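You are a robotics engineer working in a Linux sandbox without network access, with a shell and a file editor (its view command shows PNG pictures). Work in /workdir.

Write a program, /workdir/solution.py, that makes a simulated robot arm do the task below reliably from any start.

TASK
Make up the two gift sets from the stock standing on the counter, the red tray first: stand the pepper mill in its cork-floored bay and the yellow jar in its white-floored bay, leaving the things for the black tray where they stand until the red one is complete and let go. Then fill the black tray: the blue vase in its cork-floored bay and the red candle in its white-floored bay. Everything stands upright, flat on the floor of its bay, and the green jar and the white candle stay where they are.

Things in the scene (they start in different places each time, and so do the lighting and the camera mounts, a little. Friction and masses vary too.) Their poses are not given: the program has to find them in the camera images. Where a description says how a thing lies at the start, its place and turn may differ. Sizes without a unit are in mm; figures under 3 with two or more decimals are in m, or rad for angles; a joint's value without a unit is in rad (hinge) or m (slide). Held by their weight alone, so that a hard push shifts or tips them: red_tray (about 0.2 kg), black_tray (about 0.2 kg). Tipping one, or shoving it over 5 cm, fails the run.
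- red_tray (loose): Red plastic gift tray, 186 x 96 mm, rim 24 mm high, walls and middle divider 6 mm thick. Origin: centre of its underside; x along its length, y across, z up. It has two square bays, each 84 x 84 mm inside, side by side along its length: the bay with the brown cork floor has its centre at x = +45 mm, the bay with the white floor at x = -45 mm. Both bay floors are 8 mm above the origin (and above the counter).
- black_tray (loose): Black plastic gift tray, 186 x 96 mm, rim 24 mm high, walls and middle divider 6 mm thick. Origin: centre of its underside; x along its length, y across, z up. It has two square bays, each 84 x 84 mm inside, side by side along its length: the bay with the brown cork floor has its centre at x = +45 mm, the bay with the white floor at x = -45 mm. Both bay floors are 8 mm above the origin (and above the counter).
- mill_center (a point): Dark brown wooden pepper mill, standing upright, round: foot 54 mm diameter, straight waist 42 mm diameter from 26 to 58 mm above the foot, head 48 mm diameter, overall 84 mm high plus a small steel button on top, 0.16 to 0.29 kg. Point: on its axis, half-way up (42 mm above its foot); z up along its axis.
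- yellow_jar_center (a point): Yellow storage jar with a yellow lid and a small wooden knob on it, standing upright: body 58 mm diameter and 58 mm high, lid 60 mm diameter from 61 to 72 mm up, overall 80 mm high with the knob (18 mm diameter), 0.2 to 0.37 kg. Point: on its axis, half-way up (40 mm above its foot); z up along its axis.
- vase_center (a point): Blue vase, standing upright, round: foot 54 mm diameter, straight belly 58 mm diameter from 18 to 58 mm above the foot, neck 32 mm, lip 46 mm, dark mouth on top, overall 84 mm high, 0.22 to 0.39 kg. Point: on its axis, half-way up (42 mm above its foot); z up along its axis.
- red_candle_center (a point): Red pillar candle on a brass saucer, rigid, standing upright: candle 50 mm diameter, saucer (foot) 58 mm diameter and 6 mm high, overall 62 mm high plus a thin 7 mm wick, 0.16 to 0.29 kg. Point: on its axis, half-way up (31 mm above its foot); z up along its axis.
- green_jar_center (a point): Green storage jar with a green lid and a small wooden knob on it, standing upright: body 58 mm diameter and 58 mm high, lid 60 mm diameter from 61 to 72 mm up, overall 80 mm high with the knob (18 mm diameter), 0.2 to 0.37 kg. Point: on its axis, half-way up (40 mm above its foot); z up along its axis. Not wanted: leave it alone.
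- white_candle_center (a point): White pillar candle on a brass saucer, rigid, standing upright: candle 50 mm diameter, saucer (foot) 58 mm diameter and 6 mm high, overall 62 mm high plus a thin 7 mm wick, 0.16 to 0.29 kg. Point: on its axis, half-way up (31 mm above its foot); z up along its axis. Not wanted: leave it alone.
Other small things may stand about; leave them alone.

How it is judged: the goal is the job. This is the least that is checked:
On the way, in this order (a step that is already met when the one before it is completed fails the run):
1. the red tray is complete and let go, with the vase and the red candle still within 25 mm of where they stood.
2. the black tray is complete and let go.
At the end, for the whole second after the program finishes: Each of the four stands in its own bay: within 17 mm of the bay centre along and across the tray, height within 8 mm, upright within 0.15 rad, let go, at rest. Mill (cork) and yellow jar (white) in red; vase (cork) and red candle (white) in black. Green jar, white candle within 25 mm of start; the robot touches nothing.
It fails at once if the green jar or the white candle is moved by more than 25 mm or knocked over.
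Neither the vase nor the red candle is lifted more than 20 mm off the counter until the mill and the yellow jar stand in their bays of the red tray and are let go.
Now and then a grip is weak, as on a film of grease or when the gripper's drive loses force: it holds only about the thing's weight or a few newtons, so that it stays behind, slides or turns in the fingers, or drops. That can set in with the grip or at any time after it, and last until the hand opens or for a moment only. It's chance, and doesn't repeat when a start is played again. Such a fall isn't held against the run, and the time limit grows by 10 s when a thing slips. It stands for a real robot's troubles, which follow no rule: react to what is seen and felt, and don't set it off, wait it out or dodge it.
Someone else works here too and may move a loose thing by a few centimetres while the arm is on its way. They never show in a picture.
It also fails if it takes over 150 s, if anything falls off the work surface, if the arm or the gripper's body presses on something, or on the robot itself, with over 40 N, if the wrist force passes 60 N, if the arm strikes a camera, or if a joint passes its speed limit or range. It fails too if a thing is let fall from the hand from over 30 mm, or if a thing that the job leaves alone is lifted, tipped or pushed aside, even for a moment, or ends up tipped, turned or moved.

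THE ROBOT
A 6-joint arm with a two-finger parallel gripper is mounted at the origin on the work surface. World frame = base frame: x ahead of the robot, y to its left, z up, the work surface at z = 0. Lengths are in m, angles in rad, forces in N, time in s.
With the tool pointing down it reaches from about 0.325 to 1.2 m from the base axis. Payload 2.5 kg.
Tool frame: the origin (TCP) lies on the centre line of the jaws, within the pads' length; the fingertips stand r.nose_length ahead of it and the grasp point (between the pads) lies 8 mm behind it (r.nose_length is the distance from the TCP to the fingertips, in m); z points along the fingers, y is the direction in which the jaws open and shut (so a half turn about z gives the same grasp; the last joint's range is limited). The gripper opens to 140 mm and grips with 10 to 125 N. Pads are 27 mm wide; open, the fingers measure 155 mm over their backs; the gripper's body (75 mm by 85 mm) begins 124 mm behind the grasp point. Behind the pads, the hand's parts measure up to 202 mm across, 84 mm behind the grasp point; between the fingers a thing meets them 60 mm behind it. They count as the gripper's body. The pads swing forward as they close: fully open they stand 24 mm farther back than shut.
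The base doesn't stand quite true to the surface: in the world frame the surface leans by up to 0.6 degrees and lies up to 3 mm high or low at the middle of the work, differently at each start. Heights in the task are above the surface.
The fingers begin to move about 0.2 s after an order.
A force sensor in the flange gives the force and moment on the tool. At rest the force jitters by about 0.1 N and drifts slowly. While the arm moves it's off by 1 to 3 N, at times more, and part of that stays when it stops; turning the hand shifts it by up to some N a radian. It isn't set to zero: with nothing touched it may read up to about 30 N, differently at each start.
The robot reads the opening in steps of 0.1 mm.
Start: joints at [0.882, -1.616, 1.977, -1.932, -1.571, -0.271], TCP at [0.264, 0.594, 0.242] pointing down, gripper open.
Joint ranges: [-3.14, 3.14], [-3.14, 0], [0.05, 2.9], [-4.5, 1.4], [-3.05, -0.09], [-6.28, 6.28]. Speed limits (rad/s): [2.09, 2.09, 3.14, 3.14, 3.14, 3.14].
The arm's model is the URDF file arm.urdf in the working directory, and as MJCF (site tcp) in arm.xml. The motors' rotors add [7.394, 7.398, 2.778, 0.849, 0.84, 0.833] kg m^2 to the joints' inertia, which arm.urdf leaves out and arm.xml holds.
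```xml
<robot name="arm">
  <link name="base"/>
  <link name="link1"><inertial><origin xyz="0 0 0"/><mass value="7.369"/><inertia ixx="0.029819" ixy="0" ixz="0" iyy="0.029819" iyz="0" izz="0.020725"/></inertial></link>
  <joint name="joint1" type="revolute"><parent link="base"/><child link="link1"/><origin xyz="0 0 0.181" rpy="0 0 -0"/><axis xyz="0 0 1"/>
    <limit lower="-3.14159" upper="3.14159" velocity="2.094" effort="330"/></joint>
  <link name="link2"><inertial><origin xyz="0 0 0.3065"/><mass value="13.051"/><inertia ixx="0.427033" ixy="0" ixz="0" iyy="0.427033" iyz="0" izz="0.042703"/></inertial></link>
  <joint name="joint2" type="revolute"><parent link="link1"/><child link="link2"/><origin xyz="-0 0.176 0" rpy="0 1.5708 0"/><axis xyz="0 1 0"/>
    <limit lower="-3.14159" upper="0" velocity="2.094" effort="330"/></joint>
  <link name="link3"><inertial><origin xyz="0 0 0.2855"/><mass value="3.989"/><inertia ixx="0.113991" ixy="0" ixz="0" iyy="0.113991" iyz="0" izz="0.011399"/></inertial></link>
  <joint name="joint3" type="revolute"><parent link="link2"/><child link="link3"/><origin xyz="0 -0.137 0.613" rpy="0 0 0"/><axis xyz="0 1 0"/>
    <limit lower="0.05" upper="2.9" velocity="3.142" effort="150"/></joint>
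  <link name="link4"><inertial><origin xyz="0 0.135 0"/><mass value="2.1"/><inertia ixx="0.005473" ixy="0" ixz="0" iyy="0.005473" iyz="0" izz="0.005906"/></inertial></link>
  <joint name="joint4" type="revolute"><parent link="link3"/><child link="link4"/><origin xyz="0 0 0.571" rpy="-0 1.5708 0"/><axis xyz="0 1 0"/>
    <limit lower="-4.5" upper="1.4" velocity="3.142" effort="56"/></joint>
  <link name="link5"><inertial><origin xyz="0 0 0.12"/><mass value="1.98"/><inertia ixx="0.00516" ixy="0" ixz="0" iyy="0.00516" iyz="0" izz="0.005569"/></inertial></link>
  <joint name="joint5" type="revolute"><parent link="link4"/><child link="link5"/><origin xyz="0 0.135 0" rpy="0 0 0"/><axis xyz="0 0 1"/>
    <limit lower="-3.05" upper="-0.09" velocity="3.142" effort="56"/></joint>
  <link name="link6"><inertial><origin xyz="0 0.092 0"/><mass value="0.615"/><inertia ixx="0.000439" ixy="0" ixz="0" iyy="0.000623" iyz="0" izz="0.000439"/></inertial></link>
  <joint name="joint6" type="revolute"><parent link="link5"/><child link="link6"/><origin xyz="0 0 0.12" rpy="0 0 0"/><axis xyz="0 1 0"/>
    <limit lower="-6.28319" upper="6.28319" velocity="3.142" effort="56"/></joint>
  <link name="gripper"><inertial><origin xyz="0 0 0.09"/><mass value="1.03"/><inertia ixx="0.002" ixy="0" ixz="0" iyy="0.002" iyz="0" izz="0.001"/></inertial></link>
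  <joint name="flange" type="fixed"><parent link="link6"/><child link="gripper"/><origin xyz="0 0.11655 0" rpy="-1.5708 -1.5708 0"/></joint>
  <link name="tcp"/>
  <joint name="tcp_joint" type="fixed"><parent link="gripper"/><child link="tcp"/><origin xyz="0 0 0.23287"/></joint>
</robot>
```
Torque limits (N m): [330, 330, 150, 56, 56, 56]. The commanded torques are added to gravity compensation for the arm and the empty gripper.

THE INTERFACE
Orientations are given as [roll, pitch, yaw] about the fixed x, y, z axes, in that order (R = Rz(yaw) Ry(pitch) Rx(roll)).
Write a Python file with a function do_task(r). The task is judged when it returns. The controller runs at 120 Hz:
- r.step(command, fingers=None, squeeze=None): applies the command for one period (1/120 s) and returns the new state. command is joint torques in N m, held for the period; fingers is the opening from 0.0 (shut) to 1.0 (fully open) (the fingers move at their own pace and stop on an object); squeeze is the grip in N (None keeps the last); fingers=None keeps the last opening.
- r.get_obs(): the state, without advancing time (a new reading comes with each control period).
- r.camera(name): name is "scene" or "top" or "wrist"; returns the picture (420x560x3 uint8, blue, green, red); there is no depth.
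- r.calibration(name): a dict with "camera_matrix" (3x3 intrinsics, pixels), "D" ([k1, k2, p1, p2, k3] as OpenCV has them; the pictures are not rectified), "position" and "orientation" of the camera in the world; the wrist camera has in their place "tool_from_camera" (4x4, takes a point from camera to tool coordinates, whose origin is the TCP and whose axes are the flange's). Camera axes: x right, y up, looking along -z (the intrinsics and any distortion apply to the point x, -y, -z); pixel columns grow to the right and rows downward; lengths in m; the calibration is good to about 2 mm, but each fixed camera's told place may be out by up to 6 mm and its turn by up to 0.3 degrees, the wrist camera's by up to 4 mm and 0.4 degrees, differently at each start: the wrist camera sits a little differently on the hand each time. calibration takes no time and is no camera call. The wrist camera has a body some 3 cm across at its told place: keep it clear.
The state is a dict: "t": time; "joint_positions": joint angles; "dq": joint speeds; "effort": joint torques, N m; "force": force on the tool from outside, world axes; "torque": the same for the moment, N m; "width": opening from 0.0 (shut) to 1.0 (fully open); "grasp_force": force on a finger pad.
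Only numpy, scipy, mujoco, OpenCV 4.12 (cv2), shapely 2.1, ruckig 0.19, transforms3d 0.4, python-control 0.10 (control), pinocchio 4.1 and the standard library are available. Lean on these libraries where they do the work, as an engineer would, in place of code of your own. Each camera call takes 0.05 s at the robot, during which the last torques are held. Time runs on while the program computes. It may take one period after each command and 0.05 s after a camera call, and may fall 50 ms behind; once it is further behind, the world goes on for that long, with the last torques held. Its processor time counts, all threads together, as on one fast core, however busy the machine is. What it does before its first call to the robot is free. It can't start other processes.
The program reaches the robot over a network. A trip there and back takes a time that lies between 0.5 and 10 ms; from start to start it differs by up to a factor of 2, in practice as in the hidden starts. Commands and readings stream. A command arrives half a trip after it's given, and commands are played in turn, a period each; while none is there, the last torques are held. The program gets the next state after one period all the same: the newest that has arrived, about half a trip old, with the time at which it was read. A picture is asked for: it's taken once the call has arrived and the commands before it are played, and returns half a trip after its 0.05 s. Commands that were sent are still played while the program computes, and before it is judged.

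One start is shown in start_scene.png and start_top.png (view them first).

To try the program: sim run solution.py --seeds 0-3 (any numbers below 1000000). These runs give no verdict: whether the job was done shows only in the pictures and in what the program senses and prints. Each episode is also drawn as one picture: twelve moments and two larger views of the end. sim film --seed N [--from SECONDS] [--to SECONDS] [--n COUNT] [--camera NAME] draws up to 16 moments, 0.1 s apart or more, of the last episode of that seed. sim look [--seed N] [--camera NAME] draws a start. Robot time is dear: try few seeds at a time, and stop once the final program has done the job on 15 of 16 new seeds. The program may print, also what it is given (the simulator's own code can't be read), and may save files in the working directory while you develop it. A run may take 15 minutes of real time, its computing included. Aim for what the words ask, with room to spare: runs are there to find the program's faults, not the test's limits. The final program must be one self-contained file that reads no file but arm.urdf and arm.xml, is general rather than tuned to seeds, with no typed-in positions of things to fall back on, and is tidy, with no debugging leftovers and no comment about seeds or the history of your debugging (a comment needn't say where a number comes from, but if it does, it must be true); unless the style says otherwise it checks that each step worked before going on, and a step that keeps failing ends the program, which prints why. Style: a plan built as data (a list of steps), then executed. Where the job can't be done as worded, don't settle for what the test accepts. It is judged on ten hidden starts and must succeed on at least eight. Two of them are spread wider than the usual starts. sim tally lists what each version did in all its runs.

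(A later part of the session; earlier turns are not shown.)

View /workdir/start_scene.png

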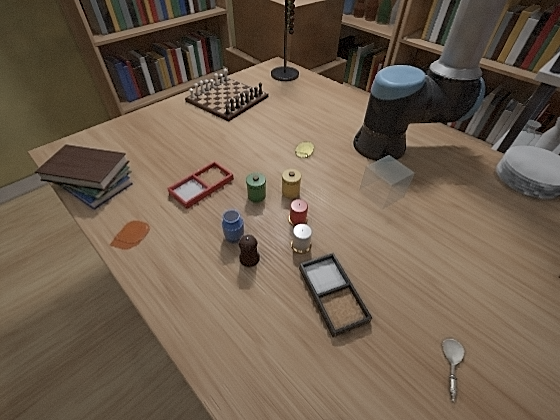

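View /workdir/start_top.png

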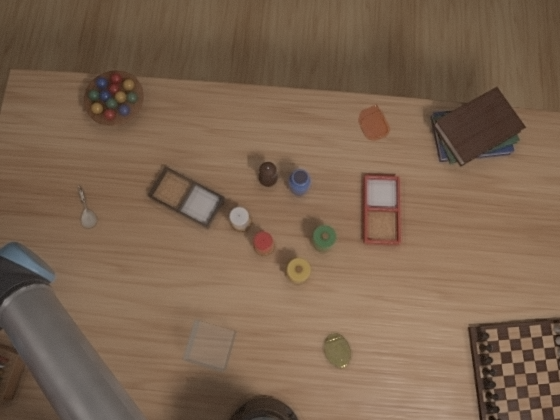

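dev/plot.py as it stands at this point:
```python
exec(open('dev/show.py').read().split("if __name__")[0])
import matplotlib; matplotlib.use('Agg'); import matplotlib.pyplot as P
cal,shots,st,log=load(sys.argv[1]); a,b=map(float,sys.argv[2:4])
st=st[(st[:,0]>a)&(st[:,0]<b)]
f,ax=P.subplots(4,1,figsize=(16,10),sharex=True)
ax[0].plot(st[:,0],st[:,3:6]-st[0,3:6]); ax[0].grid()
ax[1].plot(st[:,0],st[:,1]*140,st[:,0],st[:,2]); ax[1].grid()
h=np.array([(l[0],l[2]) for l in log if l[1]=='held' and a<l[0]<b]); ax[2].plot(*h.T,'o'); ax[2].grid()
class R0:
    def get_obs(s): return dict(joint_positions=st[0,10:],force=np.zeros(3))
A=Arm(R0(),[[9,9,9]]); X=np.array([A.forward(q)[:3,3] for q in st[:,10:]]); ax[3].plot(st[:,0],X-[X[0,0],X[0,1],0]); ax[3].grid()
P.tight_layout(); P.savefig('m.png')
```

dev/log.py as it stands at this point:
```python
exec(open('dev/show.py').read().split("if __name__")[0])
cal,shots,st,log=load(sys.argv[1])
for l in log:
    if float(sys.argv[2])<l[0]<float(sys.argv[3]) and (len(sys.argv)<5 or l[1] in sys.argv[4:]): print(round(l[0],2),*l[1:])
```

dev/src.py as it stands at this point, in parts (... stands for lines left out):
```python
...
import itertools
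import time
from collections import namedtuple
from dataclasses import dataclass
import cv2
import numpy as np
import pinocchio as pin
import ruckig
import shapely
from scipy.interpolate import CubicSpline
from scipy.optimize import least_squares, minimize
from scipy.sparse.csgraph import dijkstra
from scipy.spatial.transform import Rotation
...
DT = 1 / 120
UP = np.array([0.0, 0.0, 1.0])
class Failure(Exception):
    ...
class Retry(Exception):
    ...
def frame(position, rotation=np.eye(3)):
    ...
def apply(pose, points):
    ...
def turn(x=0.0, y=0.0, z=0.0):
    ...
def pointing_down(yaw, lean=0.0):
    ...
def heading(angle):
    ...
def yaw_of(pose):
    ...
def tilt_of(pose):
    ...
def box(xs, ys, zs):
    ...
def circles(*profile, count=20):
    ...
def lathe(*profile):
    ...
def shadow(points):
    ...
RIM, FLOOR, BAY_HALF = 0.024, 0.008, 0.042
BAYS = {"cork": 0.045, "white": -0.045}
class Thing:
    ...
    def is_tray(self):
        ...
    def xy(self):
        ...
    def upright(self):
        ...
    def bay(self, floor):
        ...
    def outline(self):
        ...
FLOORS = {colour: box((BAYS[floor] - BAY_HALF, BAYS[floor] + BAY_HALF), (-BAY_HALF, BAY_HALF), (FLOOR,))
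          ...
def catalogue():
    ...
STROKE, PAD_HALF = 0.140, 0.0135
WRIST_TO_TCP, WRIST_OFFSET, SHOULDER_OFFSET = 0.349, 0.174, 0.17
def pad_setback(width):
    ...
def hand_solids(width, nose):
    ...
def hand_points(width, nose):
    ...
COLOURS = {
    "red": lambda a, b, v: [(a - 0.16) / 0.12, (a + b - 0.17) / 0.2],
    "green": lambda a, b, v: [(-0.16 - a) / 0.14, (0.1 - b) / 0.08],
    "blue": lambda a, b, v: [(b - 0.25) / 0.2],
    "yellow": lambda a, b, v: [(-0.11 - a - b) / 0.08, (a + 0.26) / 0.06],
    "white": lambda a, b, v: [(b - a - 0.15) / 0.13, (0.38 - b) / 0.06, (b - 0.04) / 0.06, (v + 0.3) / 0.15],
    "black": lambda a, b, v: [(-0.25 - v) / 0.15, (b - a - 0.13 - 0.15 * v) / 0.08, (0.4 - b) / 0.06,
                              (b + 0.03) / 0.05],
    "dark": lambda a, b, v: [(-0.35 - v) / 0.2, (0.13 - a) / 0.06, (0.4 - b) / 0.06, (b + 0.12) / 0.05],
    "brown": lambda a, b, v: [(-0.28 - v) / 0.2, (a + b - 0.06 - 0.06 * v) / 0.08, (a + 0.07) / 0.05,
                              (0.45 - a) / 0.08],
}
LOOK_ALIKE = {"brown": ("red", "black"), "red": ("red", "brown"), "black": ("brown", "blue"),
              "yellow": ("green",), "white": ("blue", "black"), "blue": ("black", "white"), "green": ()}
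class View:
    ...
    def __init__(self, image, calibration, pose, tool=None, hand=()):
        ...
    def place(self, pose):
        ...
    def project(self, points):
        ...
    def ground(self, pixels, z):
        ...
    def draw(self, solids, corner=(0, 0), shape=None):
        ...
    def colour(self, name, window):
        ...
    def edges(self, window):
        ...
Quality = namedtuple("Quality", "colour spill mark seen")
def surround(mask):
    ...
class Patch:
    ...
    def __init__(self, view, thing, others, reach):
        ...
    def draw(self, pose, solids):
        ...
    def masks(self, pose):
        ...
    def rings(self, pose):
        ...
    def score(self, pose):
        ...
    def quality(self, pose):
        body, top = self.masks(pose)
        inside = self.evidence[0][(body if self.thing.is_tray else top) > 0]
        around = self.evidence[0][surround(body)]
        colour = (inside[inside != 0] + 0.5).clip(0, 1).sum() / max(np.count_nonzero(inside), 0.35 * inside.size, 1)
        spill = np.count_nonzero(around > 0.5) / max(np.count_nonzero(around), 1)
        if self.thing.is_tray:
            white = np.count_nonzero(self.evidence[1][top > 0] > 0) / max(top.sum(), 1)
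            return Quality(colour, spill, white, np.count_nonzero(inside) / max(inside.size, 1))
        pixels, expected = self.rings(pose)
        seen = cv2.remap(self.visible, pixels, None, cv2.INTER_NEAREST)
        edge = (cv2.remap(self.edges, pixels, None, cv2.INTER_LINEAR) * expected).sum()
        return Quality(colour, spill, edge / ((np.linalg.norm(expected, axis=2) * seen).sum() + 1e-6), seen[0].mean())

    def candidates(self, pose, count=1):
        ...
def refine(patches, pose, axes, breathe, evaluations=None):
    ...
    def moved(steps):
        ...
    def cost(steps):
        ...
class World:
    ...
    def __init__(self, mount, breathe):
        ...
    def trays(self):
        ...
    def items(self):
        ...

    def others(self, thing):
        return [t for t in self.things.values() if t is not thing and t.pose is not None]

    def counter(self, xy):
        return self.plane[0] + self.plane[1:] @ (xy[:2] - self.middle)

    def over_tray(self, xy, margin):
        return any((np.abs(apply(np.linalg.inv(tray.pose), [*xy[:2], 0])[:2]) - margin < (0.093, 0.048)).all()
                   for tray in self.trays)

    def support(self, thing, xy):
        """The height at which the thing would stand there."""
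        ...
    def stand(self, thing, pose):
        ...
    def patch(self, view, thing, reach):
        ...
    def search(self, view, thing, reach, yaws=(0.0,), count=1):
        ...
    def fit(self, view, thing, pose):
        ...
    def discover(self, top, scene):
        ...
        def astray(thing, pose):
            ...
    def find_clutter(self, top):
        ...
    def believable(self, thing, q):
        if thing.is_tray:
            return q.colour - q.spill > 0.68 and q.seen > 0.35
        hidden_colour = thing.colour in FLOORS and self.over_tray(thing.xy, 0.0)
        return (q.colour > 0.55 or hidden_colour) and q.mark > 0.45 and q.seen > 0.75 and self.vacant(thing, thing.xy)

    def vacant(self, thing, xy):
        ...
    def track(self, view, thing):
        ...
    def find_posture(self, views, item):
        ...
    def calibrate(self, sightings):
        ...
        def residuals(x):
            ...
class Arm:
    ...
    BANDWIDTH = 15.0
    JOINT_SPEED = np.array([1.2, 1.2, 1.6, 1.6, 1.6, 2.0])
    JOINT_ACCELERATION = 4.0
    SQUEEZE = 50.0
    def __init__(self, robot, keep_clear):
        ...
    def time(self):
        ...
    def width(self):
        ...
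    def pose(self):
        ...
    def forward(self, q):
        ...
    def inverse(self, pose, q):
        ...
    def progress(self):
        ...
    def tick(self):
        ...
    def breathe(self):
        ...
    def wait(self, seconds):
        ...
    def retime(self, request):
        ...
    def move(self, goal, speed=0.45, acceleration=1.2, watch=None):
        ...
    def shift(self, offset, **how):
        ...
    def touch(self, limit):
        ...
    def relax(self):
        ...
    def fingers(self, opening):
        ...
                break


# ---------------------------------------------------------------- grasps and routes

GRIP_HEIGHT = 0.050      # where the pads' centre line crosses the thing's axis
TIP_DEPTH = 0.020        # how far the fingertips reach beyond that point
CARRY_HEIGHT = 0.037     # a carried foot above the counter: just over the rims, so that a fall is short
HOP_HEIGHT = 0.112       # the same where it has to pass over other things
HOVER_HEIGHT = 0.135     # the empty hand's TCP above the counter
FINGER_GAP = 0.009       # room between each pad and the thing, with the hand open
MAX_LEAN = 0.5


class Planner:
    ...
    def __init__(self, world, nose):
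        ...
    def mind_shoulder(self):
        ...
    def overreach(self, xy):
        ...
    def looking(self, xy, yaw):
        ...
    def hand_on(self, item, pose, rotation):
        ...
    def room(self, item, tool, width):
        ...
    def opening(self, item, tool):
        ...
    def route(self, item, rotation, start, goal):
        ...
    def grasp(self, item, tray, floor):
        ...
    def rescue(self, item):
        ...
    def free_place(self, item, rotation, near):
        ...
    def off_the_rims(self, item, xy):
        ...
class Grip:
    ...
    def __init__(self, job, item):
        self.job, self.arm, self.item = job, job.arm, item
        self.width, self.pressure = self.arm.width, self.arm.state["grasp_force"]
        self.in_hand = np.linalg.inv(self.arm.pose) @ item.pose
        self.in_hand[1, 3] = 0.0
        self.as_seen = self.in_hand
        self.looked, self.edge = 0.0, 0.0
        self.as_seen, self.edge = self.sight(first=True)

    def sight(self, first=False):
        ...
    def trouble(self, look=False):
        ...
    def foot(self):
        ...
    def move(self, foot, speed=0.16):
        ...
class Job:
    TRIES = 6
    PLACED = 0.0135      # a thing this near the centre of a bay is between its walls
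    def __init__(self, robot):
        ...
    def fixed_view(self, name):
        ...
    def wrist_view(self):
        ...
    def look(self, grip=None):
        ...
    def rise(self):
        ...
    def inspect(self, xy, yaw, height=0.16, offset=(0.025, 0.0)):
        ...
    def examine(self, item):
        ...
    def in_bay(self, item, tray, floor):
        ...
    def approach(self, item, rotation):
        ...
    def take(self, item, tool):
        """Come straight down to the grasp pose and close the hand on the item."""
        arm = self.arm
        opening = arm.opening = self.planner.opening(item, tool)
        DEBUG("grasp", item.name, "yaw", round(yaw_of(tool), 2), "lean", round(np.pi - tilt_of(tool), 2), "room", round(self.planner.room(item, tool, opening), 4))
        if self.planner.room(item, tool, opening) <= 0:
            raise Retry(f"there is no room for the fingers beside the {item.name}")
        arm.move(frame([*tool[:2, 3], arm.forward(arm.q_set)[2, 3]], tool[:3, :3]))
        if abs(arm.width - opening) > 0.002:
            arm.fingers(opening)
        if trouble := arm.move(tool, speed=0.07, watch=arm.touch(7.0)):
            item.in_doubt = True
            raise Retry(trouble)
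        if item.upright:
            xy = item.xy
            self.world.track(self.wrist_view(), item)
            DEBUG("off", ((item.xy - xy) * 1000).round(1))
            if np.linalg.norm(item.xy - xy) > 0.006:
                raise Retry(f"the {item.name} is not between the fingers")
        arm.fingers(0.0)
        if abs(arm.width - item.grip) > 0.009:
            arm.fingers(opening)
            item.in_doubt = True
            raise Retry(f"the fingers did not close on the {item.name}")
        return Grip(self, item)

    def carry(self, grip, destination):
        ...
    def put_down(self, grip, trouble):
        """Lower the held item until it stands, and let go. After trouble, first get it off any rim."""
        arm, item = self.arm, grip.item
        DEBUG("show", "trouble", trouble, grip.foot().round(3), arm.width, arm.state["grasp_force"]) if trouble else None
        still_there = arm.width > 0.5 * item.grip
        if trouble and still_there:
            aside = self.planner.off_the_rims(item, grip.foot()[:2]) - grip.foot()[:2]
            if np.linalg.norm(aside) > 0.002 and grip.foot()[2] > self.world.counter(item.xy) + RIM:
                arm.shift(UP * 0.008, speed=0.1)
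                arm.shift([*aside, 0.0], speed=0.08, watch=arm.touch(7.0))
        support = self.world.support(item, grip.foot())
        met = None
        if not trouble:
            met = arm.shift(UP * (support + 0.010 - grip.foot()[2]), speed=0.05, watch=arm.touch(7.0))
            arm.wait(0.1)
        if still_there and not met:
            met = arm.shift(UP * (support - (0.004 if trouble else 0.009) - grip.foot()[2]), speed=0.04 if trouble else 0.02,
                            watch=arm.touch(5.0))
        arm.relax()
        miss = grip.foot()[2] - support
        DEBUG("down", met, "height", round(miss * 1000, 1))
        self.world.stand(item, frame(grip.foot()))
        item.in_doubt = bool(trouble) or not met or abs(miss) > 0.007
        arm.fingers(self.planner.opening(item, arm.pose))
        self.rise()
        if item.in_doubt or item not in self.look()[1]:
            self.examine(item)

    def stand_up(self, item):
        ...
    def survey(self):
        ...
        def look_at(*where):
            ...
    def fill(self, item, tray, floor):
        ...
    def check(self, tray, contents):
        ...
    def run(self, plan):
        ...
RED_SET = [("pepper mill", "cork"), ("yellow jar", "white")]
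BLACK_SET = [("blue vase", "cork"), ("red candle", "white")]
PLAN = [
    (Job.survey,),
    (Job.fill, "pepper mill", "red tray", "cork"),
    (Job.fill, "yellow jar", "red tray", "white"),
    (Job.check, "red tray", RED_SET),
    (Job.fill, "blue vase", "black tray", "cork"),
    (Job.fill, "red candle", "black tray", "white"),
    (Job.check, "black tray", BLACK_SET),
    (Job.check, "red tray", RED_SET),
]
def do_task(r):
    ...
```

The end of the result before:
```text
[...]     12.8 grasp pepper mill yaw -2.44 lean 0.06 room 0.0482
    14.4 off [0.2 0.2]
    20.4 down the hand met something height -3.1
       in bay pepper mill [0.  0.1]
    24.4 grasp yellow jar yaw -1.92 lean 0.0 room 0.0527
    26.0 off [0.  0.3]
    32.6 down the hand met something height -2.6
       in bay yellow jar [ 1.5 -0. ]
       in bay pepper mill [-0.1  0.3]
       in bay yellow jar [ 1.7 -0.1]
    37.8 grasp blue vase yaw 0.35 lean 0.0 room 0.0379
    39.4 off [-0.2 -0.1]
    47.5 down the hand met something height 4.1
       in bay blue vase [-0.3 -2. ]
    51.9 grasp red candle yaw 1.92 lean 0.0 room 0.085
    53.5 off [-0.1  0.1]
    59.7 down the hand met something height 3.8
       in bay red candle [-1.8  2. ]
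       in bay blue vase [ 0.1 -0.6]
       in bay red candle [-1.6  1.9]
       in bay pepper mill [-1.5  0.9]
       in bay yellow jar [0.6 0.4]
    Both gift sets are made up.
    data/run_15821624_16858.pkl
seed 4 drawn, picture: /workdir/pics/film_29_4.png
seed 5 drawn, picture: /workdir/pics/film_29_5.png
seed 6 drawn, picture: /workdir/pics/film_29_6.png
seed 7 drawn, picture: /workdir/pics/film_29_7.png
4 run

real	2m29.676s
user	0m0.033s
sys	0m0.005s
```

```bash
cd /workdir; python3 dev/plot.py 16857 51 57; cp m.png m2.png; python3 dev/log.py 16857 51 56 held; for k in 16857 16856 16860 16858; do echo $k; python3 dev/log.py $k 0 200 track | grep tray | awk '{gsub(/[][]/," "); if ($5-$6<0.76 && $8>0.35) print}' | head -14; done; python3 dev/log.py 16856 0 200 held | awk '{print $3,$4,$5/$6}' | python3 -c "
import sys,numpy as np; a=np.loadtxt(sys.stdin); print(np.percentile(a,[0,5,50,95,100],axis=0))"
```

View /workdir/m2.png

```text
52.26 held 0.1 0.1 0.92 0.91
52.48 held 0.1 0.3 0.92 0.91
52.63 held 0.1 0.5 0.91 0.91
52.87 held 0.1 0.4 0.91 0.91
53.1 held 0.1 0.2 0.91 0.91
53.33 held 0.2 1.1 0.92 0.91
53.56 held 0.1 0.7 0.91 0.91
53.78 held 0.2 0.8 0.91 0.91
54.02 held 0.1 0.7 0.91 0.91
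54.24 held 0.1 0.2 0.91 0.91
16857
35.71 track black tray  0.73 0.01 0.94 0.46   -0.3 -3.1  0.  
36.39 track black tray  0.65 0.03 0.84 0.37   0.7 0.3 0.  
36.48 track black tray  0.65 0.03 0.84 0.37   0.7 0.3 0.  
16856
11.36 track black tray  0.55 0.07 0.6  0.54   -0.7 -2.5  0.  
11.43 track black tray  0.55 0.07 0.6  0.54   -0.7 -2.5  0.  
36.43 track black tray  0.68 0.01 0.95 0.92    1.1  4.8 -0.  
36.53 track black tray  0.68 0.01 0.95 0.92    1.1  4.8 -0.  
63.38 track black tray  0.87 0.21 0.95 0.56    0.5 -0.  -0.  
63.59 track black tray  0.87 0.21 0.95 0.56    0.5 -0.  -0.  
76.93 track black tray  0.87 0.15 0.37 0.55   -0.2 -0.8  0.  
16860
4.71 track black tray  0.71 0.   0.99 0.44   -3.5 -2.   0.  
61.23 track black tray  0.91 0.36 0.21 0.4     2.5 -5.5 -0.  
61.47 track black tray  0.91 0.36 0.21 0.4     2.5 -5.5 -0.  
64.39 track black tray  0.94 0.24 0.28 0.64   -0.  -1.8 -0.  
65.34 track black tray  0.93 0.22 0.31 0.88   -0.4  0.2  0.  
16858
46.24 track black tray  0.95 0.22 0.92 0.63   -1.3 -1.1  0.  
58.22 track black tray  0.88 0.27 0.21 0.65    1.7 -0.1 -0.  
58.45 track black tray  0.88 0.27 0.21 0.65    1.7 -0.1 -0.  
[[ 0.         -3.4         0.926829  ]
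 [ 0.         -1.3         0.97618015]
 [ 0.2         0.          1.0122    ]
 [ 0.6         1.695       1.0451255 ]
 [ 1.          3.          1.05195   ]]
```

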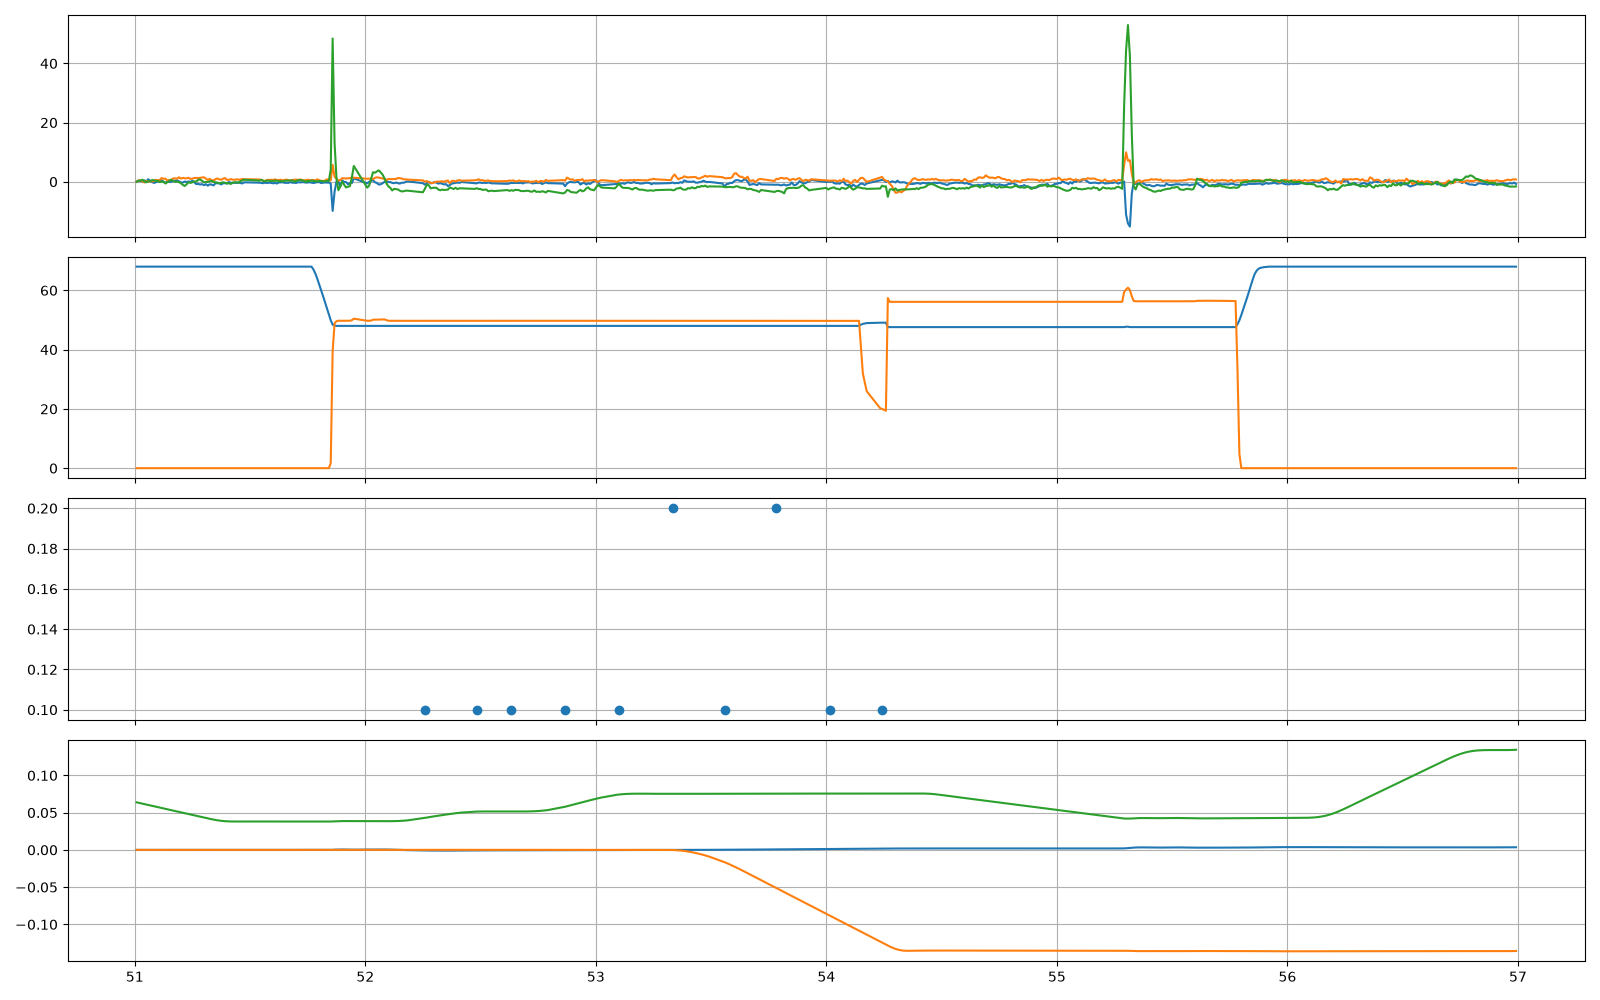

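```bash
cd /workdir; python3 - <<'EOF'
exec(open('dev/ed.py').read())
rep("speed=0.04 if trouble else 0.02","speed=0.028 if trouble else 0.02")
rep("grip.foot()[2]), speed=0.05, watch=arm.touch(7.0))","grip.foot()[2]), speed=0.04, watch=arm.touch(7.0))")
rep("arm.move(tool, speed=0.07,","arm.move(tool, speed=0.055,")
rep("CARRY_HEIGHT = 0.037","CARRY_HEIGHT = 0.039")
rep("around = self.evidence[0][surround(body)]","around = self.evidence[0][surround(body) > top]")
rep("q.colour - q.spill > 0.68","q.colour - q.spill > 0.6")
rep('''    def over_tray(''','''    def correct_slope(self, start, end, rise):
        """Take in that, by touch, the counter rises this much more from start to end than was thought."""
        way = end[:2] - start[:2]
        self.plane = self.plane + np.r_[0.0, way * rise / (way @ way + 0.2 ** 2)]

    def over_tray(''')
rep('''        self.in_hand[1, 3] = 0.0
''','''        self.in_hand[1, 3] = 0.0
        self.origin = item.xy
''')
rep('''abs(miss) > 0.007
''','''abs(miss) > 0.007
        if not item.in_doubt:
            self.world.correct_slope(grip.origin, item.xy, miss)
''')
save()
EOF
cat > dev/rimtest.py <<'EOF'

OFFS=dict(OFFSETS)
_carry=Job.carry
def carry(self,grip,dest):
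    o=OFFS.pop(grip.item.name,None)
    if o is None: return _carry(self,grip,dest)
    tray=min(self.world.trays,key=lambda t:np.linalg.norm(t.xy-dest()[:2]))
    return _carry(self,grip,lambda:dest()+tray.pose[:3,:3]@[*o,0])
Job.carry=carry
EOF
(cat dev/src.py dev/rec.py; echo 'OFFSETS={"pepper mill":(0,0.028),"yellow jar":(0,0.06)}'; cat dev/rimtest.py) > dev/runA.py
(cat dev/src.py dev/rec.py; echo 'OFFSETS={"blue vase":(0,0.062),"red candle":(0,-0.03)}'; cat dev/rimtest.py) > dev/runB.py
sim run dev/runA.py --seeds 8; sim run dev/runB.py --seeds 9
```

```text
seed 8: ran (68.12 s, 0.17 s of it while the program computed)
  peaks (forces smoothed over 0.04 s; joint_speed as a share of its limit): {'wrist_N': 16.81, 'joint_speed': 0.63}; upsets: ['mill was moved 16 mm at 9.7 s']
  printed:
    1.4 show shoulder -0.85 0.0
    9.2 calib [ 1.1  1.   0.8  1.5  3.5  3.  -0.5 -6.  -1.4] rms 0.6 12
    10.6 s, fill, try 1: the pepper mill has been moved
    12.2 grasp pepper mill yaw -1.22 lean 0.0 room 0.0506
    14.1 off [-0.3  0.4]
    23.7 down the hand met something height 15.7
    29.0 show posture [(22540, np.float64(0.25), array([0.524, 0.343, 0.002])), (21565, np.float64(0.36), array([0.532, 0.377, 0.011])), (23940, np.float64(2.05), array([0.479, 0.366, 0.077]))] [[0.96, 0.06, 0.23, 1.0], [0.99, 0.03, 0.14, 0.79], [0.95, 0.13, 0.36, 1.0]]
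       in bay pepper mill [16.3  3.9]
    29.0 s, fill, try 2: the pepper mill did not come to stand in its bay
    29.0 grasp pepper mill yaw -0.07 lean 1.0 room 0.0635
    37.4 s, fill, try 3: the pepper mill moved in the fingers
    42.7 show posture [(12614, np.float64(0.18), array([0.527, 0.362, 0.008])), (13364, np.float64(0.33), array([0.528, 0.342, 0.016])), (14443, np.float64(1.65), array([0.479, 0.335, 0.041]))] [[0.94, 0.15, 0.31, 1.0], [0.98, 0.14, 0.2, 1.0], [0.95, 0.2, 0.26, 1.0]]
    42.7 grasp pepper mill yaw 0.52 lean 0.7 room 0.014
    50.3 s, fill, try 4: the pepper mill moved in the fingers
    55.8 show posture [(4620, np.float64(0.41), array([0.627, 0.176, 0.019])), (8299, np.float64(0.4), array([0.527, 0.343, 0.018])), (9978, np.float64(1.71), array([0.482, 0.325, 0.044]))] [[0.84, 0.15, 0.35, 1.0], [0.83, 0.3, 0.39, 1.0], [0.89, 0.19, 0.22, 1.0]]
    55.8 grasp pepper mill yaw 0.53 lean 0.7 room 0.014
    61.1 s, fill, try 5: the pepper mill moved in the fingers
    66.7 show posture [(4322, np.float64(0.36), array([0.627, 0.178, 0.016])), (8109, np.float64(1.63), array([0.48 , 0.334, 0.037])), (7440, np.float64(0.47), array([0.521, 0.378, 0.021]))] [[0.65, 0.12, 0.5, 1.0], [0.66, 0.12, 0.41, 1.0], [0.71, 0.13, 0.22, 1.0]]
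    66.7 grasp pepper mill yaw -0.0 lean 0.7 room 0.0
    66.7 s, fill, try 6: there is no room for the fingers beside the pepper mill
    Stopped: fill ['pepper mill', 'red tray', 'cork'] keeps failing: there is no room for the fingers beside the pepper mill
    data/run_16042197_5329.pkl
seed 8 drawn, picture: /workdir/pics/film_30_8.png
1 run
seed 9: ran (106.4 s, 0.2 s of it while the program computed)
  peaks (forces smoothed over 0.04 s; joint_speed as a share of its limit): {'wrist_N': 22.58, 'joint_speed': 0.63}; upsets: ['mill was moved 22 mm at 10.9 s']
  printed:
    1.1 show shoulder -0.8 0.28
    10.0 calib [-2.1 -0.5  0.  -0.9  2.3 -1.2 -0.2 -1.   0. ] rms 0.16 13
    11.9 s, fill, try 1: the pepper mill has been moved
    13.9 grasp pepper mill yaw -2.27 lean 0.15 room 0.0367
    15.8 off [-0.5  0.2]
    24.2 down the hand met something height 2.7
       in bay pepper mill [ 1.2 -1. ]
    28.2 grasp yellow jar yaw -1.75 lean 0.38 room 0.0848
    30.0 off [0.1 0.4]
    42.5 down the hand met something height 0.2
       in bay yellow jar [-1.   0.7]
       in bay pepper mill [ 0.3 -0.7]
       in bay yellow jar [-1.2  0.4]
    47.9 grasp blue vase yaw 0.35 lean 0.0 room 0.0384
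    49.8 off [-0.2  0.2]
    56.4 down the hand met something height 24.3
    61.8 show posture [(41419, np.float64(0.42), array([0.276, 0.275, 0.003])), (40136, np.float64(0.44), array([0.28 , 0.269, 0.015])), (40721, np.float64(0.5), array([0.277, 0.278, 0.01 ]))] [[0.95, 0.21, 0.36, 1.0], [0.95, 0.34, 0.2, 1.0], [0.94, 0.11, 0.18, 0.77]]
    61.8 s, fill, try 1: the blue vase did not come to stand in its bay
    61.8 grasp blue vase yaw -0.41 lean 0.42 room 0.0854
    64.9 s, fill, try 2: the hand met something
    69.6 show posture [(50499, np.float64(0.22), array([0.287, 0.273, 0.003])), (51939, np.float64(0.29), array([0.283, 0.246, 0.012])), (50913, np.float64(0.36), array([0.284, 0.283, 0.009]))] [[0.94, 0.22, 0.18, 1.0], [0.92, 0.14, 0.27, 1.0], [0.92, 0.41, 0.28, 1.0]]
    69.6 grasp blue vase yaw 1.12 lean 0.29 room 0.1
    81.0 down the hand met something height 12.1
    86.6 show posture [(49807, np.float64(0.24), array([ 0.381,  0.238, -0.012])), (46826, np.float64(1.54), array([0.325, 0.269, 0.028])), (55628, np.float64(1.03), array([0.336, 0.278, 0.006]))] [[0.96, 0.01, 0.46, 1.0], [0.97, 0.02, 0.56, 1.0], [0.96, 0.05, 0.47, 1.0]]
    86.6 s, fill, try 3: the blue vase had to be stood up
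    86.6 grasp blue vase yaw -0.76 lean 0.7 room 0.0383
    93.0 s, fill, try 4: the blue vase moved in the fingers
    98.3 show posture [(48045, np.float64(0.13), array([ 0.377,  0.243, -0.015])), (43805, np.float64(1.58), array([0.326, 0.271, 0.03 ])), (46946, np.float64(0.12), array([ 0.379,  0.245, -0.012]))] [[0.98, 0.19, 0.25, 1.0], [0.96, 0.29, 0.25, 1.0], [0.95, 0.3, 0.26, 1.0]]
    100.0 s, fill, try 5: the blue vase is not where it was
    103.6 show posture [(49107, np.float64(0.14), array([ 0.378,  0.242, -0.013])), (49274, np.float64(0.11), array([ 0.376,  0.243, -0.015])), (43218, np.float64(1.59), array([0.326, 0.27 , 0.034]))] [[0.98, 0.31, 0.26, 1.0], [0.97, 0.25, 0.25, 1.0], [0.96, 0.53, 0.2, 1.0]]
    104.9 s, fill, try 6: the blue vase is not where it was
    Stopped: fill ['blue vase', 'black tray', 'cork'] keeps failing: the blue vase is not where it was
    data/run_16245515_10722.pkl
seed 9 drawn, picture: /workdir/pics/film_31_9.png
1 run
```

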